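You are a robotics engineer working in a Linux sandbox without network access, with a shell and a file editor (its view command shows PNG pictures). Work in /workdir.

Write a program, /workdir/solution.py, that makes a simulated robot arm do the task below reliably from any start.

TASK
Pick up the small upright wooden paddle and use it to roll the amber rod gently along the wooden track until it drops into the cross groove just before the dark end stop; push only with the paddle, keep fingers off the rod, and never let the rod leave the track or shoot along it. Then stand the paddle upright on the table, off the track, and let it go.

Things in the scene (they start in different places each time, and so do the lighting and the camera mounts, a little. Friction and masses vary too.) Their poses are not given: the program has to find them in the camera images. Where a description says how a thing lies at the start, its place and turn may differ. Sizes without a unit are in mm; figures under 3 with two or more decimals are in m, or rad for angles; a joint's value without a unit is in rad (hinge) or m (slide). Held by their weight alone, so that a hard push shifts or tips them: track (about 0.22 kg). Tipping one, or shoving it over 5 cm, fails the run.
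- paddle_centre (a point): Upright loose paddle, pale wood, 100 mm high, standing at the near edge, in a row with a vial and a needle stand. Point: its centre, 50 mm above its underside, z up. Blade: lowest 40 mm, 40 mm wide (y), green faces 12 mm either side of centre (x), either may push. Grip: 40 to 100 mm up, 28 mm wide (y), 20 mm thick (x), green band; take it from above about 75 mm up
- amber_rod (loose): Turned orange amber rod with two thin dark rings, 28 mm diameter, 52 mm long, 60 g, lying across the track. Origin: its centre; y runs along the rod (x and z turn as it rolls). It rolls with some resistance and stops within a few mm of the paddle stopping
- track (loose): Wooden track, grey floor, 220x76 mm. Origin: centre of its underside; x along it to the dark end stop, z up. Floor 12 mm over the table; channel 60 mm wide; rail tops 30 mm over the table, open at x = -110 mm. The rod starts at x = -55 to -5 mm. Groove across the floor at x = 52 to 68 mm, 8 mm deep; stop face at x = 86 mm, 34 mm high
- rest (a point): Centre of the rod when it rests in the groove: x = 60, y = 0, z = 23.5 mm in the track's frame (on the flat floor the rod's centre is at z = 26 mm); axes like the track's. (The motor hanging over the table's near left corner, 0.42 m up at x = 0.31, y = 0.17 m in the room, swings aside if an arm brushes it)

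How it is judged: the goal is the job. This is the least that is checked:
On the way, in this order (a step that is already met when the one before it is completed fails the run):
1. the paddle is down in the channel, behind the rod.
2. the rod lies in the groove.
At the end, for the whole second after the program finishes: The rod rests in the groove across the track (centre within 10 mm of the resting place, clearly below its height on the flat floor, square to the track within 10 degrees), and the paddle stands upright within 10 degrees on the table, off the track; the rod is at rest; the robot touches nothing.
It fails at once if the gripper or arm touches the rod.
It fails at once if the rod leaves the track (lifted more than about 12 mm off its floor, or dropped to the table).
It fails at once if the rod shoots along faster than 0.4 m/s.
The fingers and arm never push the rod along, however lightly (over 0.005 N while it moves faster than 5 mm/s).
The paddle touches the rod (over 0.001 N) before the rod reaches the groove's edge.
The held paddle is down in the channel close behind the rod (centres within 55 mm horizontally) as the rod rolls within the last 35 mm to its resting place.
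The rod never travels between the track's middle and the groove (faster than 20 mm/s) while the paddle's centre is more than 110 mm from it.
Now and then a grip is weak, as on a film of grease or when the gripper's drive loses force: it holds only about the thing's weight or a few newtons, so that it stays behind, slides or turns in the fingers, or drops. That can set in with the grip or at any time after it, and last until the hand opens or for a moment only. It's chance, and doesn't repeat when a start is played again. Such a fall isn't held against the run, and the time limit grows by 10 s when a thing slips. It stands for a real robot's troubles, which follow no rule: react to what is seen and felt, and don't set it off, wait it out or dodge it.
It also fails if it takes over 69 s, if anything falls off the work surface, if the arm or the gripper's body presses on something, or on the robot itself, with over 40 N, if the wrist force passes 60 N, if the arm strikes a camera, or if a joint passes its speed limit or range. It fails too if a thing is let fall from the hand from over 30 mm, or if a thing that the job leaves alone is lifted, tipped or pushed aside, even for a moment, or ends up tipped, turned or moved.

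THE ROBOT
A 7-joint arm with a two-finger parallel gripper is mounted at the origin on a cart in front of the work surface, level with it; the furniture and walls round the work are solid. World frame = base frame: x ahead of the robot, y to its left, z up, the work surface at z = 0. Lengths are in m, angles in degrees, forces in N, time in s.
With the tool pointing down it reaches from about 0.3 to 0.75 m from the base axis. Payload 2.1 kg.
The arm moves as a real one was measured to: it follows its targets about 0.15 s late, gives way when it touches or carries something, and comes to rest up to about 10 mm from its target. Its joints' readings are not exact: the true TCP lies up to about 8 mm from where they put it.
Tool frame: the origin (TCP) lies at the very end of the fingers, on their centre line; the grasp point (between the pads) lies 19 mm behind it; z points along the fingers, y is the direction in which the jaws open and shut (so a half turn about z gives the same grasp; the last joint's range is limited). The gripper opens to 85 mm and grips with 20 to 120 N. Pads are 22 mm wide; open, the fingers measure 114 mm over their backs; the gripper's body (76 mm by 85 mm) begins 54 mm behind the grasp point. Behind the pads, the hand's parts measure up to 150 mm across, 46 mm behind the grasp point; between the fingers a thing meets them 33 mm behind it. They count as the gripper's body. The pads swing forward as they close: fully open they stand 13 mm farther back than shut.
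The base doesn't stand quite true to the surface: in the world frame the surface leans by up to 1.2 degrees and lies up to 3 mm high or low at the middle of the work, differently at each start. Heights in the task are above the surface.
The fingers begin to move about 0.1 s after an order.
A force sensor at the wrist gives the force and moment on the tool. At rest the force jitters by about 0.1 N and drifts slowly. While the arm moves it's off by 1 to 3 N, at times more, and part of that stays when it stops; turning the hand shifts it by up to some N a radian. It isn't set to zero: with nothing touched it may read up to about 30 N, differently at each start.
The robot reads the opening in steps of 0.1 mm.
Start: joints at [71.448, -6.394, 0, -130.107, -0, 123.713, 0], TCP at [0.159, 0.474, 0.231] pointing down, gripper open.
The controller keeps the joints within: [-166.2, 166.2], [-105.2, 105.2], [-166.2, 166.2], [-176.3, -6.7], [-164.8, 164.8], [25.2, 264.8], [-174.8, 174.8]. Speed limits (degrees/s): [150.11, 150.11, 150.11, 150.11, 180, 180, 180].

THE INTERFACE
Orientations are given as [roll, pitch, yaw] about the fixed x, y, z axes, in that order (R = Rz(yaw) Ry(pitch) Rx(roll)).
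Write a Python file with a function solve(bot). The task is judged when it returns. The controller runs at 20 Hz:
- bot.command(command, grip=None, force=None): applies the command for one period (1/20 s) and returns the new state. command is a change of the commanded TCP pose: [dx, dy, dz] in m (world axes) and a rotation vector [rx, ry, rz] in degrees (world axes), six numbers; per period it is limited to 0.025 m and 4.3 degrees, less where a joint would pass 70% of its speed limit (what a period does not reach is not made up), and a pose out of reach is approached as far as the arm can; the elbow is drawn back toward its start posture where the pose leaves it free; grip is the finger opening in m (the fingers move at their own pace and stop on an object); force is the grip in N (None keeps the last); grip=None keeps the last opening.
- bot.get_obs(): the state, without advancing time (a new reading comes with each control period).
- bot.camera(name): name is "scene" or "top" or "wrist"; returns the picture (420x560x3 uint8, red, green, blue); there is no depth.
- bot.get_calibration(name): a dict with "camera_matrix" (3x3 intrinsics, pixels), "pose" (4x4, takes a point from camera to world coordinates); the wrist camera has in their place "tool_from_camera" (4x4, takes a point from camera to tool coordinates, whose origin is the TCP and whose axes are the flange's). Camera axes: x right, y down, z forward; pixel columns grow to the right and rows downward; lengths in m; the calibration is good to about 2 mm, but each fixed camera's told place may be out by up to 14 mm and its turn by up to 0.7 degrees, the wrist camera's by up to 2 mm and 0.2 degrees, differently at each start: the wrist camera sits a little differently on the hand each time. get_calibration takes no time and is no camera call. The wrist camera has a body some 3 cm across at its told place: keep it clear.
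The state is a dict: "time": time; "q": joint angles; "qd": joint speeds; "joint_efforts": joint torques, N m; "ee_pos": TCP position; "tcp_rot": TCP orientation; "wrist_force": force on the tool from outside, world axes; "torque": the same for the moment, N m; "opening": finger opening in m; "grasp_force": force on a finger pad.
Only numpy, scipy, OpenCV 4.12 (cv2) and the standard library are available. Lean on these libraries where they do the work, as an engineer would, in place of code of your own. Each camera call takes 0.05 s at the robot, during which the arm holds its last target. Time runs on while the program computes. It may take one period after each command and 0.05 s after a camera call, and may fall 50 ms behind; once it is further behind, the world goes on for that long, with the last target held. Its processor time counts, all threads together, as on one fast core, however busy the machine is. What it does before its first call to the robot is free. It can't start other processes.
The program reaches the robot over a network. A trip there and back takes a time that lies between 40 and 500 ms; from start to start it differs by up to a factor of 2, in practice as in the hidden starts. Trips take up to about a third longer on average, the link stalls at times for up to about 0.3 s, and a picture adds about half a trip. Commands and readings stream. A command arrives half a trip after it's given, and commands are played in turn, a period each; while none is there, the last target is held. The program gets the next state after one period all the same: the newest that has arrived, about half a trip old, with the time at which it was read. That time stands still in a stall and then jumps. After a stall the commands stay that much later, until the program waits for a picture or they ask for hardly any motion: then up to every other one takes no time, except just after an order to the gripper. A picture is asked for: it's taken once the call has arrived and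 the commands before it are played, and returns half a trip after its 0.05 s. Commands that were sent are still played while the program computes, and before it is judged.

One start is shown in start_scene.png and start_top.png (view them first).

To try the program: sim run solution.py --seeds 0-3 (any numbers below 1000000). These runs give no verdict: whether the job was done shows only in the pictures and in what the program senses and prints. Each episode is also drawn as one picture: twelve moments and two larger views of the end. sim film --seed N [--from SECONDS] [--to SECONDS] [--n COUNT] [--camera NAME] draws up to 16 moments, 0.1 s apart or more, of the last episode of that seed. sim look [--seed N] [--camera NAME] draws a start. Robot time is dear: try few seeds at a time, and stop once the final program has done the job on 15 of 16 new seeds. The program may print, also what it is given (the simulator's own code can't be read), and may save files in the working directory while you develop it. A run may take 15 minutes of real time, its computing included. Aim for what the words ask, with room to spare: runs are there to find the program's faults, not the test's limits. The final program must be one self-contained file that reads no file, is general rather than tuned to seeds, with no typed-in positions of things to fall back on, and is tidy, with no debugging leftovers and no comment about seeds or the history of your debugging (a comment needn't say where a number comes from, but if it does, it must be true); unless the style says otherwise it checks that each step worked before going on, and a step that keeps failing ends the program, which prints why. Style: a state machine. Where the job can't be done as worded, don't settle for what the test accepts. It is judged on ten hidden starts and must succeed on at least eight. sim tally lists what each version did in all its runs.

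View /workdir/start_scene.png

View /workdir/start_top.png

```bash
cd /workdir; ls -la; sim --help; nproc; python3 -c "import cv2,scipy,numpy;print(cv2.__version__,scipy.__version__,numpy.__version__)"
```

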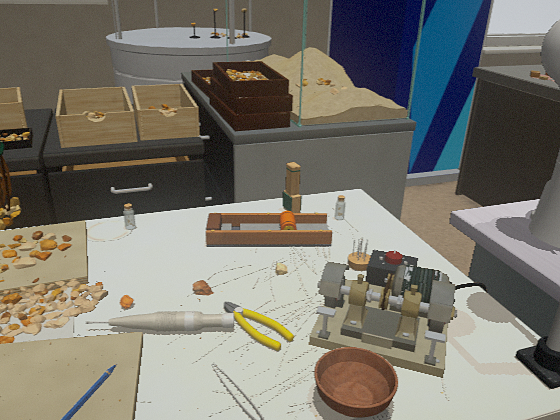

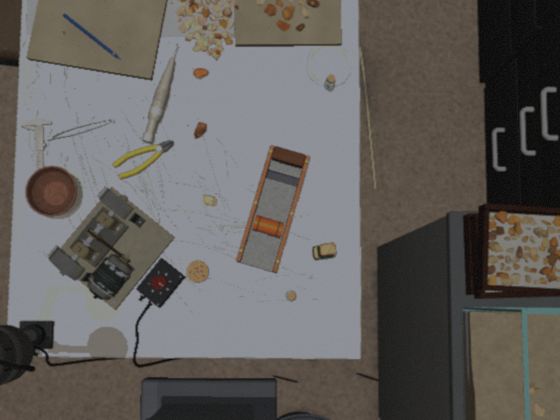

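```text
total 760
drwxr-xr-x  3 agent agent   4096 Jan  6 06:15 .
drwxr-xr-x 23 root  root    4096 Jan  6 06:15 ..
drwxr-xr-x  2 agent agent   4096 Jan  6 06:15 pics
-rw-r--r--  1 agent agent 426487 Jan  1  1970 start_scene.png
-rw-r--r--  1 agent agent 334950 Jan  1  1970 start_top.png
usage: sim [-h] {run,look,film,tally} ...

positional arguments:
  {run,look,film,tally}

options:
  -h, --help            show this help message and exit
4
4.12.0 1.16.1 2.3.5
```

```bash
cd /workdir; sim run --help; sim look --help; sim film --help; for s in 0 1 2 3 4 5; do sim look --seed $s --camera top; done; sim look --seed 0 --camera wrist; sim look --seed 0;  ls pics
```

```text
usage: sim run [-h] [--seeds SEEDS] [--film] program

positional arguments:
  program

options:
  -h, --help     show this help message and exit
  --seeds SEEDS
  --film
usage: sim look [-h] [--seed SEED] [--camera CAMERA]

options:
  -h, --help       show this help message and exit
  --seed SEED
  --camera CAMERA
usage: sim film [-h] [--seed SEED] [--from START] [--to STOP] [--n N]
                [--camera CAMERA]

options:
  -h, --help       show this help message and exit
  --seed SEED
  --from START
  --to STOP
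  --n N
  --camera CAMERA
picture: /workdir/pics/look_1.png
picture: /workdir/pics/look_2.png
picture: /workdir/pics/look_3.png
picture: /workdir/pics/look_4.png
picture: /workdir/pics/look_5.png
picture: /workdir/pics/look_6.png
picture: /workdir/pics/look_7.png
picture: /workdir/pics/look_8.png
look_1.png
look_2.png
look_3.png
look_4.png
look_5.png
look_6.png
look_7.png
look_8.png
```

```bash
cd /workdir; python3 -c "
import cv2,numpy as np
I=[cv2.imread(f'pics/look_{i}.png') for i in range(1,9)]
print([i.shape for i in I])
cv2.imwrite('m.png',np.vstack([np.hstack(I[0:3]),np.hstack(I[3:6]),np.hstack([I[6],I[7],I[7]*0])]))"
```

View /workdir/m.png

```text
[(420, 560, 3), (420, 560, 3), (420, 560, 3), (420, 560, 3), (420, 560, 3), (420, 560, 3), (420, 560, 3), (420, 560, 3)]
```

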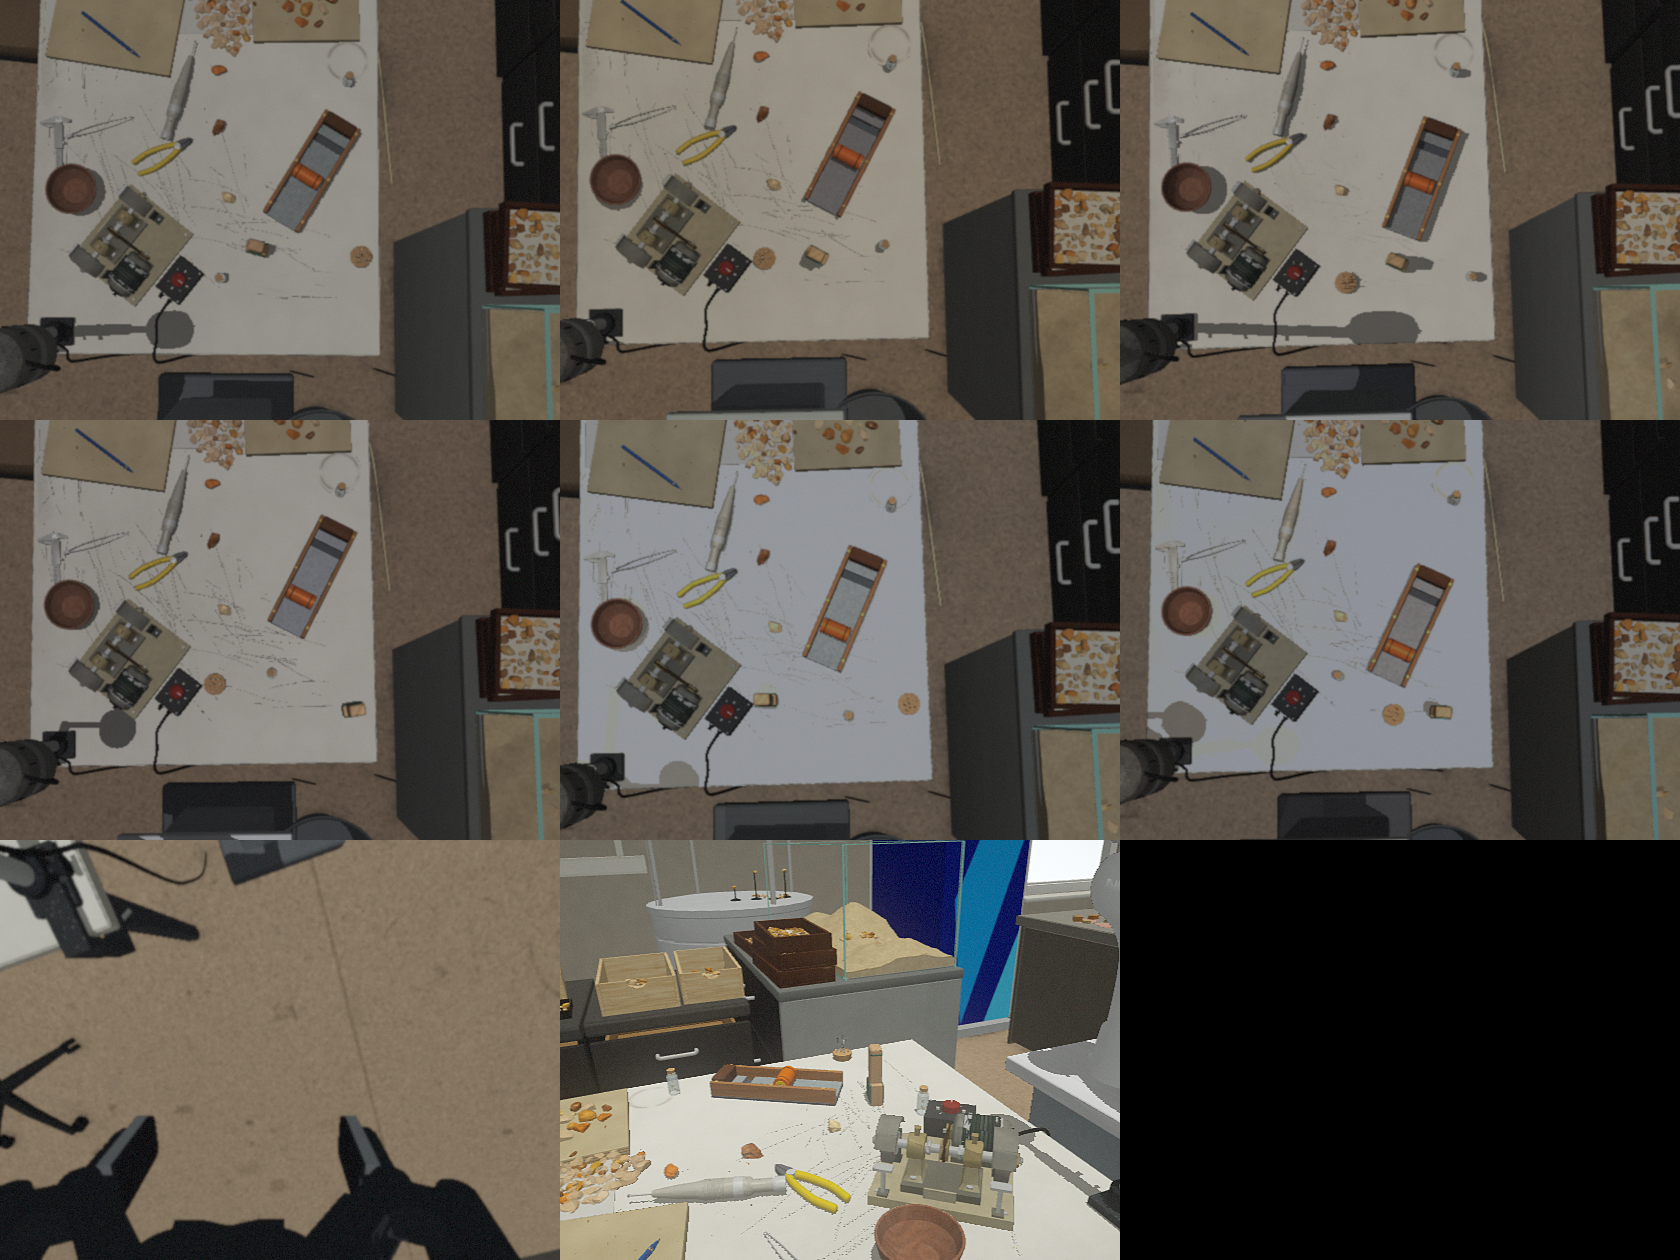

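```bash
cd /workdir; mkdir -p d; cat > p0.py <<'E'
import numpy as np, cv2
def solve(bot):
    np.set_printoptions(precision=4,suppress=True)
    for n in ("scene","top","wrist"): print(n,bot.get_calibration(n))
    print(bot.get_obs())
    for i in range(12): print(bot.command([0]*6)["time"])
    for n in ("scene","top","wrist"):
        bot.camera(n); print(bot.get_obs()["time"])
E
sim run p0.py --seeds 0; for s in $(seq 6 17); do sim look --seed $s --camera top >/dev/null; done; ls pics
python3 -c "
import cv2,numpy as np
I=[cv2.imread(f'pics/look_{i}.png')[40:380,100:440] for i in range(9,21)]
I=[cv2.resize(i,None,fx=1.4,fy=1.4) for i in I]
cv2.imwrite('m.png',np.vstack([np.hstack(I[k:k+4]) for k in (0,4,8)]))"
```

View /workdir/m.png

```text
seed 0: ran (2.3 s)
  peaks (forces smoothed over 0.04 s; joint_speed as a share of its limit): {'wrist_N': 0.03, 'joint_speed': 0.0}
  printed:
    scene {'camera_matrix': array([[495.1835,   0.    , 279.8584],
           [  0.    , 495.1835, 218.4879],
           [  0.    ,   0.    ,   1.    ]]), 'pose': array([[-0.9321,  0.1615, -0.3242,  0.7714],
           [ 0.3621,  0.392 , -0.8457,  0.5607],
           [-0.0095, -0.9057, -0.4238,  0.4252],
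           [ 0.    ,  0.    ,  0.    ,  1.    ]])}
    top {'camera_matrix': array([[748.3176,   0.    , 275.653 ],
           [  0.    , 748.3176, 212.4783],
           [  0.    ,   0.    ,   1.    ]]), 'pose': array([[-0.003 , -0.995 ,  0.0995,  0.4028],
           [-0.9999,  0.004 ,  0.0096, -0.1408],
           [-0.0099, -0.0995, -0.995 ,  1.3753],
           [ 0.    ,  0.    ,  0.    ,  1.    ]])}
    wrist {'camera_matrix': array([[314.804 ,   0.    , 275.2014],
           [  0.    , 314.804 , 212.0521],
           [  0.    ,   0.    ,   1.    ]]), 'tool_from_camera': array([[ 0.0002,  0.9482,  0.3178, -0.0816],
           [-1.    , -0.    ,  0.0005, -0.0143],
           [ 0.0005, -0.3178,  0.9482, -0.1413],
           [ 0.    ,  0.    ,  0.    ,  1.    ]])}
    {'time': 0.0, 'q': array([  71.4464,   -6.4376,    0.0027, -130.1616,   -0.    ,  123.703 ,
              0.0026]), 'qd': array([-0.096 , -0.0343, -0.0644, -0.002 ,  0.0501,  0.1398,  0.0032]), 'joint_efforts': array([ -0.1248, -26.9944,  -0.2053,  22.8347,   0.6544,   2.4041,
            -0.0115]), 'ee_pos': array([0.159 , 0.4737, 0.2312]), 'tcp_rot': array([179.9997,   0.0209,  71.4464]), 'wrist_force': array([  3.7639,   7.3184, -12.2638]), 'torque': array([ 0.184 , -0.2343, -0.0853]), 'grasp_force': 0.0, 'opening': 0.085386}
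    0.0333
    0.075
    0.1333
    0.1833
    0.225
    0.2667
    0.325
    0.375
    0.425
    0.475
    0.525
    0.575
    0.7167
    0.8583
    0.9833
seed 0 drawn, picture: /workdir/pics/film_1_0.png
1 run
film_1_0.png
look_1.png
look_10.png
look_11.png
look_12.png
look_13.png
look_14.png
look_15.png
look_16.png
look_17.png
look_18.png
look_19.png
look_2.png
look_20.png
look_3.png
look_4.png
look_5.png
look_6.png
look_7.png
look_8.png
look_9.png
```

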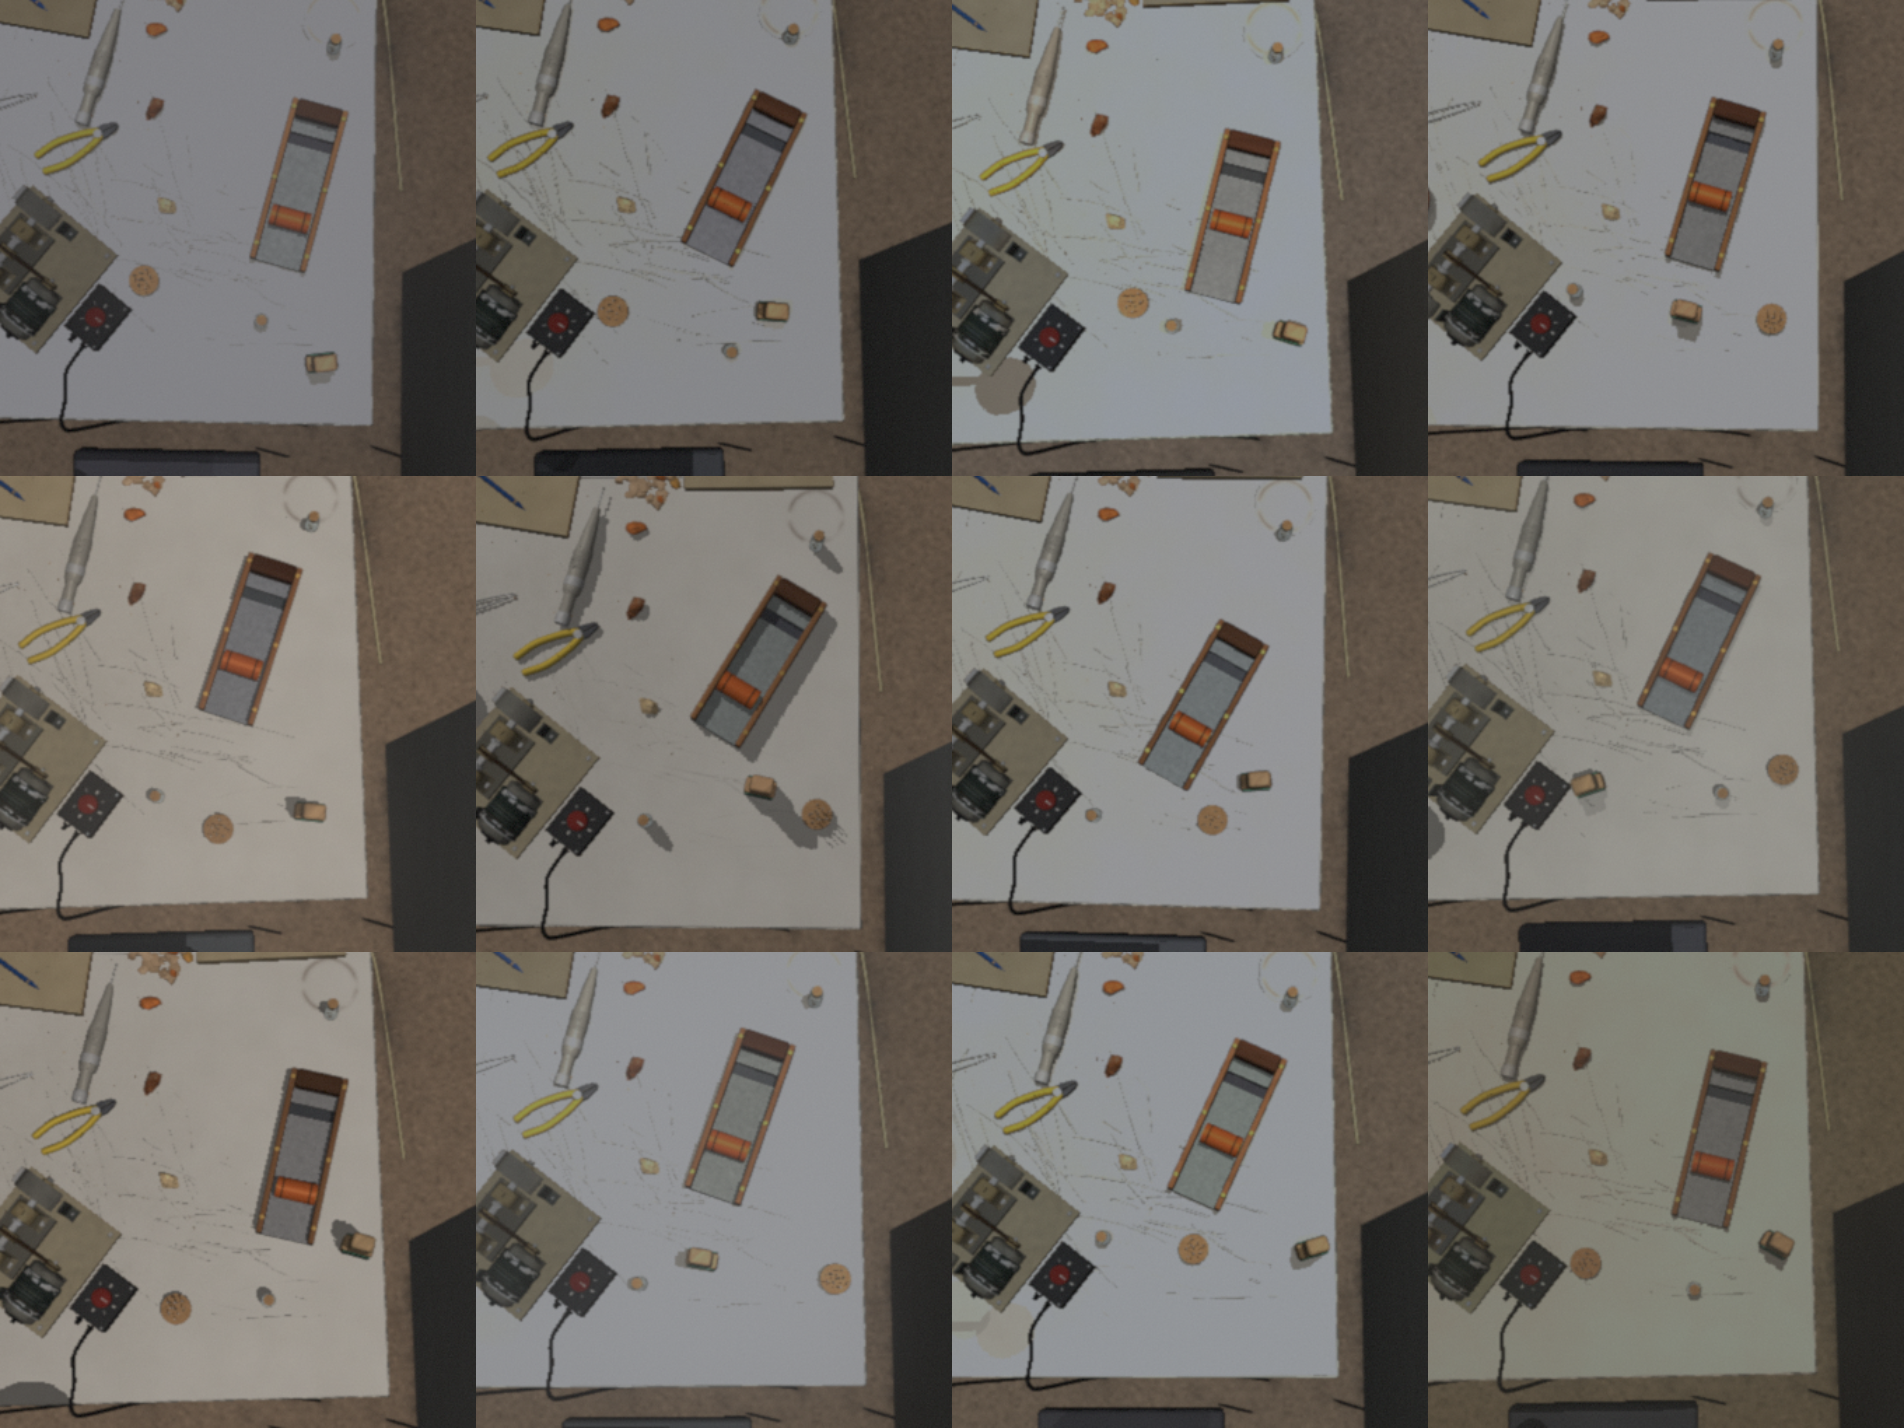

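View /workdir/pics/film_1_0.png

```bash
cd /workdir; sim look --seed 0 --camera foo; sim film --seed 0 --camera foo; sim tally
```

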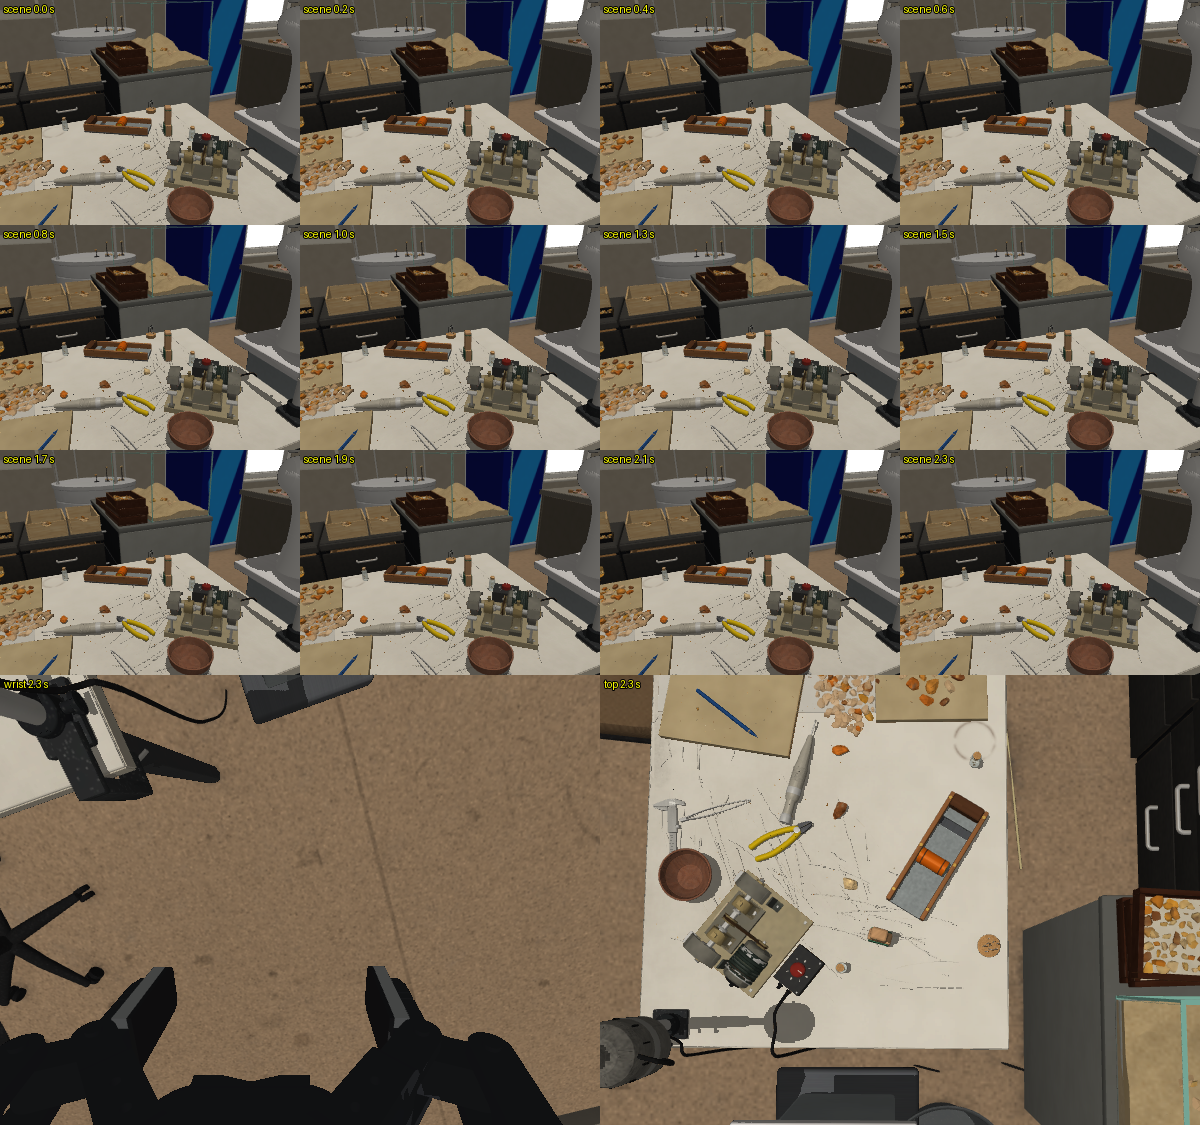

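```text
version 1, p0.py: 1 runs, on seeds 0; peak wrist force 0 N, highest fall 0 mm, largest shift of a thing to be left alone 0 mm
The program as it stands hasn't run.
refused: cameras: scene, top, wrist
refused: cameras: scene, top, wrist
```

```bash
cd /workdir; cat > p1.py <<'E'
import numpy as np, cv2, pickle
from scipy.spatial.transform import Rotation as Rot
def down(yaw): return Rot.from_euler('xyz',[180,0,yaw],degrees=True)
def solve(bot):
    np.set_printoptions(precision=4,suppress=True)
    o=bot.get_obs(); S=dict(p=o['ee_pos'].copy(),R=Rot.from_euler('xyz',o['tcp_rot'],degrees=True),o=o)
    log=[];pics=[]
    def step(p,R,**k):
        o=bot.command(np.r_[p-S['p'],(R*S['R'].inv()).as_rotvec(degrees=True)],**k); S.update(p=p,R=R,o=o); log.append((p,R.as_quat(),o))
    def move(p,R,T,w=12):
        p=np.array(p);p0,R0=S['p'],S['R'];rv=(R*R0.inv()).as_rotvec();n=int(T*20)
        for i in range(1,n+1):
            s=i/n;s=s*s*(3-2*s);step(p0+s*(p-p0),Rot.from_rotvec(s*rv)*R0)
        for i in range(w): step(S['p'],S['R'])
        o=S['o'];print(round(o['time'],2),p,(o['ee_pos']-p)*1000,(Rot.from_euler('xyz',o['tcp_rot'],degrees=True)*R.inv()).as_rotvec(degrees=True),o['q'].round(0),o['wrist_force'].round(1))
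    def pic(n='wrist'):
        pics.append((n,bot.camera(n),bot.get_calibration(n),bot.get_obs()))
    pic('top');pic('scene')
    move([0.13,0.38,0.62],down(71),1.6);pic()
    move([0.30,0.24,0.66],down(40),1.2);pic()
    move([0.40,-0.10,0.62],down(0),1.4);pic()
    move([0.50,-0.18,0.25],down(0),1.6);pic()
    move([0.46,-0.12,0.14],down(0),1.2);pic()
    move([0.50,-0.18,0.25],down(70),1.6);pic()
    move([0.46,-0.12,0.14],down(70),1.2);pic()
    move([0.56,-0.2,0.14],down(70),1.2);pic()
    move([0.56,-0.2,0.14],down(-110),3.2);pic()
    move([0.46,-0.12,0.14],down(-110),1.2);pic();pic('top');pic('scene')
    pickle.dump((log,pics),open('d/p1.pkl','wb'))
E
sed -i 's/    move(\[0.56,-0.2,0.14\],down(-110),3.2);pic()/    move([0.56,-0.2,0.14],down(-20),1.6);pic();move([0.56,-0.2,0.14],down(-110),1.6);pic()/' p1.py
sim run p1.py --seeds 0
python3 -c "
import pickle,cv2,numpy as np
l,p=pickle.load(open('d/p1.pkl','rb'))
I=[x[1][...,::-1] for x in p[2:14]]
cv2.imwrite('m.png',np.vstack([np.hstack(I[k:k+3]) for k in (0,3,6,9)]))"
```

View /workdir/m.png

```text
seed 0: ran (25.72 s)
  peaks (forces smoothed over 0.04 s; joint_speed as a share of its limit): {'wrist_N': 1.67, 'joint_speed': 0.45}
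  printed:
    2.42 [0.13 0.38 0.62] [-0.3514  2.4908 -3.3307] [ 0.879  -0.2569  0.3012] [ 71. -15.  -0. -80.   0.  66.   0.] [  3.7   7.4 -12.4]
    4.38 [0.3  0.24 0.66] [ 1.1585  1.6478 -2.6212] [ 0.8012 -0.4085  1.0089] [ 54. -12. -12. -69.  -3.  58.   0.] [  4.5   6.9 -12.4]
    6.51 [ 0.4  -0.1   0.62] [-4.9254  0.0241 -2.7977] [-0.5509  0.5804 -0.5178] [ 17. -14. -23. -77.  -7.  64.  -8.] [  5.2   5.3 -12.3]
    8.84 [ 0.5  -0.18  0.25] [-4.0126 -0.8754 -2.5976] [-0.7228  1.4746 -0.4446] [  -4.   -2.  -15. -122.   -2.  119.  -18.] [  5.5   5.5 -12.3]
    10.77 [ 0.46 -0.12  0.14] [-3.3522 -0.9209 -0.6227] [-0.3295  1.3436  1.1477] [  -8.   -2.   -7. -140.   -1.  137.  -15.] [  5.4   5.5 -12.1]
    13.12 [ 0.5  -0.18  0.25] [-0.0984 -1.1223 -0.5833] [-1.0712 -0.7821 -0.5198] [ -13.   -3.   -6. -124.   -1.  122.  -88.] [  3.9   7.4 -12.2]
    15.04 [ 0.46 -0.12  0.14] [-4.6302 -1.8913  0.4673] [-0.2278  1.2616  1.1111] [ -14.   -2.   -1. -140.   -1.  137.  -85.] [  3.7   7.3 -12.3]
    16.98 [ 0.56 -0.2   0.14] [-0.433  -0.9416 -0.427 ] [-1.1913 -0.6442 -0.4129] [ -17.   15.   -2. -117.   -0.  133.  -89.] [  3.8   7.5 -12.2]
    19.34 [ 0.56 -0.2   0.14] [-0.8556 -1.5806  0.4946] [-0.8117 -0.7729  1.1562] [ -12.   15.   -8. -117.    2.  133.   -2.] [  5.5   4.8 -12.4]
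    21.73 [ 0.56 -0.2   0.14] [-1.7104 -0.9639  0.1614] [-0.7852 -0.5664  1.0967] [  -9.   15.  -11. -117.    3.  133.   87.] [  3.    3.  -12.2]
    23.66 [ 0.46 -0.12  0.14] [-1.2128  2.7328 -2.7087] [1.2105 1.4614 0.4827] [ -10.   -1.   -5. -139.    1.  136.   94.] [  3.    2.9 -12.4]
seed 0 drawn, picture: /workdir/pics/film_2_0.png
1 run
```

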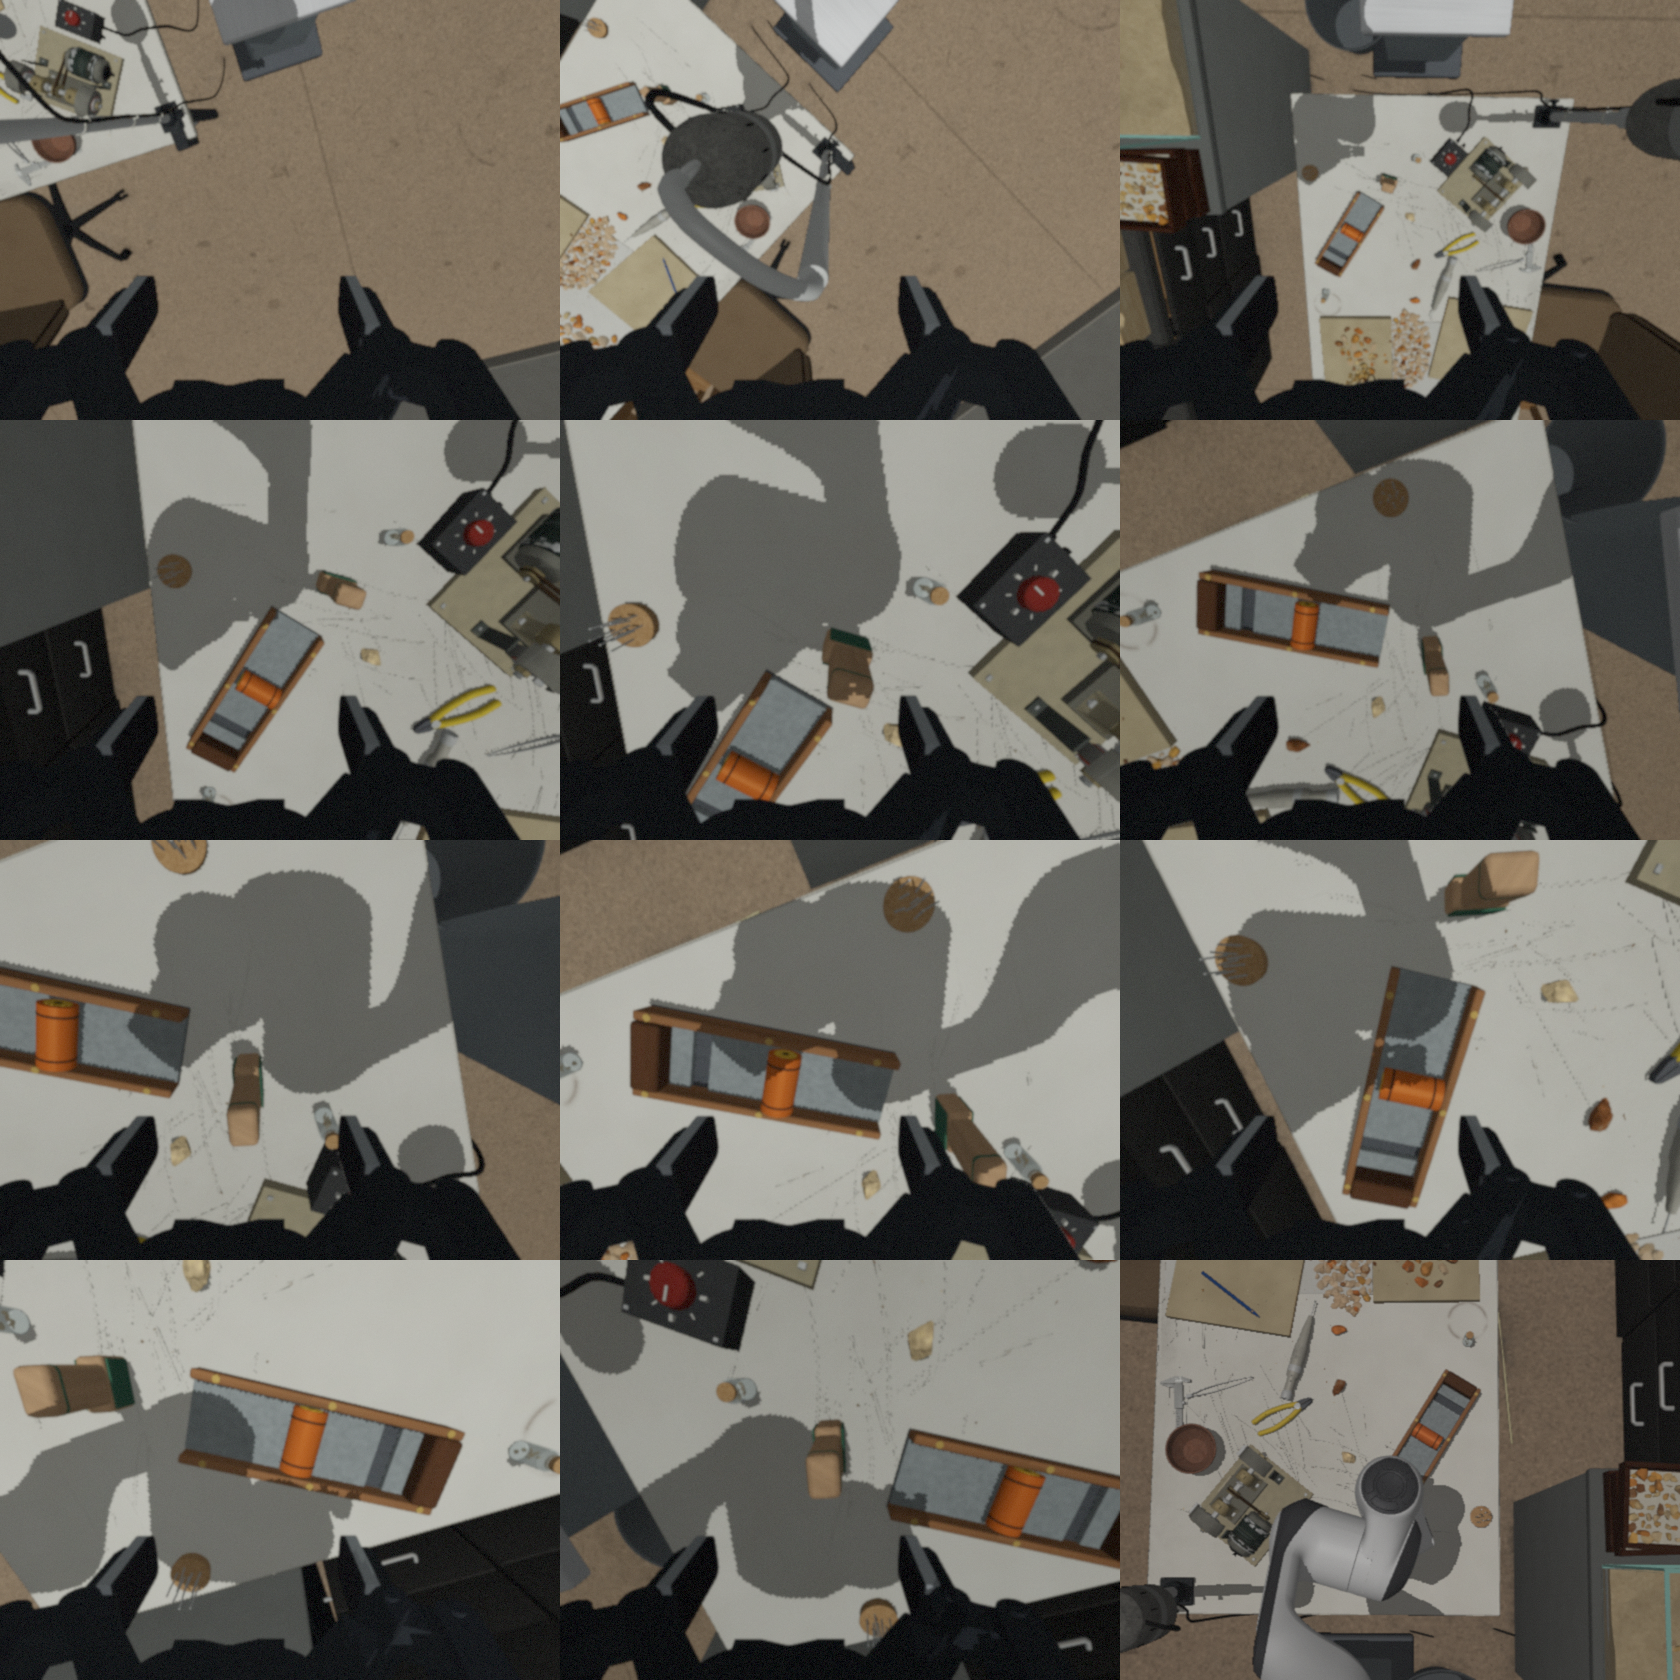

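```bash
cd /workdir; cat > a.py <<'E'
import pickle,cv2,numpy as np
from scipy.spatial.transform import Rotation as Rot
np.set_printoptions(precision=4,suppress=True,linewidth=150)
l,p=pickle.load(open('d/p1.pkl','rb'))
def cam(i):
    n,im,c,o=p[i]
    if n!='wrist': return c['camera_matrix'],c['pose']
    T=np.eye(4);T[:3,:3]=Rot.from_euler('xyz',o['tcp_rot'],degrees=True).as_matrix();T[:3,3]=o['ee_pos']
    return c['camera_matrix'],T@c['tool_from_camera']
def ray(i,u,v):
    K,T=cam(i);return T[:3,3],T[:3,:3]@np.linalg.solve(K,[u,v,1])
def at(i,u,v,z):
    o,d=ray(i,u,v);return o+d*(z-o[2])/d[2]
if __name__=='__main__':
  print('base',at(3,270,157,0.02),at(4,430,115,.02))
  for z in (.45,.5,.55,.6,.65,.7): print(z,at(3,255,283,z),at(3,190,270,z),at(3,115,195,z),at(3,160,158,z))
  C=[]
  for i,(u,v) in [(6,(290,245)),(8,(245,260)),(9,(410,300)),(10,(370,45)),(11,(70,125)),(12,(265,200))]:
    im=p[i][1];v=max(v,70);C.append(cv2.resize(im[v-70:v+70,u-70:u+70,::-1],None,fx=4,fy=4,interpolation=cv2.INTER_CUBIC))
  cv2.imwrite('m.png',np.vstack([np.hstack(C[:3]),np.hstack(C[3:])]))
  for k in range(120,210,2):
    pp,q,o=l[k];print(round(o['time'],2),pp,o['ee_pos'],o['wrist_force'].round(1))
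E
python3 a.py
```

View /workdir/m.png

```text
base [0.3336 0.274  0.02  ] [0.3282 0.2545 0.02  ]
0.45 [0.4098 0.3208 0.45  ] [0.4484 0.2473 0.45  ] [0.425  0.1251 0.45  ] [0.3559 0.1402 0.45  ]
0.5 [0.3838 0.303  0.5   ] [0.4169 0.24   0.5   ] [0.3968 0.1354 0.5   ] [0.3376 0.1484 0.5   ]
0.55 [0.3578 0.2851 0.55  ] [0.3853 0.2328 0.55  ] [0.3686 0.1457 0.55  ] [0.3194 0.1565 0.55  ]
0.6 [0.3318 0.2673 0.6   ] [0.3538 0.2255 0.6   ] [0.3405 0.156  0.6   ] [0.3012 0.1646 0.6   ]
0.65 [0.3058 0.2495 0.65  ] [0.3222 0.2182 0.65  ] [0.3123 0.1663 0.65  ] [0.2829 0.1728 0.65  ]
0.7 [0.2798 0.2316 0.7   ] [0.2907 0.211  0.7   ] [0.2841 0.1767 0.7   ] [0.2647 0.1809 0.7   ]
6.69 [ 0.4003 -0.1002  0.6189] [ 0.3948 -0.1003  0.6171] [  5.7   5.6 -12.2]
6.79 [ 0.4025 -0.102   0.6109] [ 0.3949 -0.1004  0.6169] [  5.5   5.5 -12.4]
6.88 [ 0.4066 -0.1052  0.5957] [ 0.3951 -0.1006  0.6164] [  5.4   5.8 -11.6]
7.0 [ 0.4123 -0.1098  0.5746] [ 0.3979 -0.1027  0.6115] [  4.8   6.  -10.7]
7.1 [ 0.4193 -0.1154  0.5487] [ 0.4041 -0.1071  0.5983] [  5.3   6.1 -10.3]
7.19 [ 0.4273 -0.1219  0.5189] [ 0.4121 -0.1128  0.579 ] [  5.2   6.  -10.4]
7.29 [ 0.4361 -0.1289  0.4864] [ 0.4216 -0.12    0.552 ] [  5.1   5.4 -12.1]
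7.4 [ 0.4453 -0.1363  0.4523] [ 0.4315 -0.1283  0.5183] [  5.5   6.  -10.8]
7.49 [ 0.4547 -0.1437  0.4177] [ 0.4392 -0.135   0.4874] [  5.7   5.9 -11.2]
7.58 [ 0.4639 -0.1511  0.3836] [ 0.4458 -0.1411  0.4553] [  6.8   5.4 -13.1]
7.7 [ 0.4727 -0.1581  0.3511] [ 0.4529 -0.148   0.4146] [  5.2   6.  -13.3]
7.79 [ 0.4807 -0.1646  0.3213] [ 0.4589 -0.1532  0.3832] [  5.4   6.1 -12.2]
7.9 [ 0.4877 -0.1702  0.2954] [ 0.4668 -0.1594  0.3477] [  5.5   6.6 -11.9]
7.99 [ 0.4934 -0.1748  0.2743] [ 0.4735 -0.1647  0.3199] [  4.2   4.8 -13.1]
8.1 [ 0.4975 -0.178   0.2591] [ 0.4808 -0.1707  0.2912] [  5.6   5.3 -12.6]
8.19 [ 0.4997 -0.1798  0.2511] [ 0.4862 -0.1751  0.2719] [  5.4   6.  -13. ]
8.29 [ 0.5  -0.18  0.25] [ 0.4909 -0.1785  0.2566] [  6.3   5.3 -13.6]
8.39 [ 0.5  -0.18  0.25] [ 0.4941 -0.1805  0.2484] [  5.8   5.1 -12.8]
8.48 [ 0.5  -0.18  0.25] [ 0.4953 -0.1809  0.2468] [  5.4   5.4 -12.6]
8.58 [ 0.5  -0.18  0.25] [ 0.4959 -0.1809  0.2472] [  5.6   5.6 -12.4]
8.69 [ 0.5  -0.18  0.25] [ 0.496  -0.1809  0.2473] [  5.4   5.5 -12.3]
8.79 [ 0.5  -0.18  0.25] [ 0.496  -0.1809  0.2474] [  5.5   5.5 -12.3]
9.02 [ 0.4998 -0.1797  0.2494] [ 0.496  -0.1809  0.2475] [  5.5   5.5 -12.3]
9.12 [ 0.4983 -0.1774  0.2453] [ 0.496  -0.1809  0.2474] [  5.4   5.4 -12.3]
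9.22 [ 0.4955 -0.1733  0.2377] [ 0.496  -0.1807  0.2475] [  5.5   5.  -12.2]
9.32 [ 0.4918 -0.1677  0.2274] [ 0.4952 -0.1786  0.2451] [  6.    5.2 -11.4]
9.43 [ 0.4873 -0.161   0.2152] [ 0.4929 -0.1744  0.2377] [  5.9   5.4 -10.7]
9.52 [ 0.4825 -0.1537  0.2019] [ 0.4896 -0.169   0.2273] [  5.3   5.5 -12.3]
9.61 [ 0.4775 -0.1463  0.1881] [ 0.4856 -0.1627  0.215 ] [  6.6   5.2 -11.3]
9.72 [ 0.4727 -0.139   0.1748] [ 0.4809 -0.1555  0.2008] [  5.5   5.3 -12.8]
9.82 [ 0.4682 -0.1323  0.1626] [ 0.4764 -0.1487  0.1883] [  6.2   5.5 -12.2]
9.92 [ 0.4645 -0.1267  0.1523] [ 0.4716 -0.1416  0.1761] [  5.4   6.  -13.1]
10.03 [ 0.4617 -0.1226  0.1447] [ 0.4659 -0.1335  0.1626] [  5.4   6.7 -13.6]
10.12 [ 0.4602 -0.1203  0.1406] [ 0.4614 -0.1273  0.1523] [  5.6   6.1 -13.2]
10.22 [ 0.46 -0.12  0.14] [ 0.4582 -0.1231  0.1453] [  4.8   6.  -12.7]
10.32 [ 0.46 -0.12  0.14] [ 0.4563 -0.1205  0.1406] [  5.2   5.5 -12.7]
10.43 [ 0.46 -0.12  0.14] [ 0.456  -0.12    0.1391] [  5.5   5.7 -12.4]
10.51 [ 0.46 -0.12  0.14] [ 0.4565 -0.1206  0.1393] [  5.6   5.4 -12.2]
10.61 [ 0.46 -0.12  0.14] [ 0.4566 -0.121   0.1393] [  5.5   5.4 -12.3]
10.72 [ 0.46 -0.12  0.14] [ 0.4566 -0.121   0.1394] [  5.6   5.5 -12.1]
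10.97 [ 0.4601 -0.1202  0.1403] [ 0.4567 -0.1208  0.1394] [  5.5   5.6 -12.2]
11.07 [ 0.461  -0.1215  0.1427] [ 0.4567 -0.1209  0.1394] [  5.5   5.6 -12.3]
11.18 [ 0.4626 -0.1239  0.1472] [ 0.4568 -0.1209  0.1394] [  5.3   5.5 -12.4]
11.27 [ 0.4649 -0.1274  0.1535] [ 0.4575 -0.1213  0.14  ] [  5.    5.8 -12.4]
11.37 [ 0.4677 -0.1316  0.1612] [ 0.4607 -0.1236  0.143 ] [  5.1   5.6 -12.8]
```

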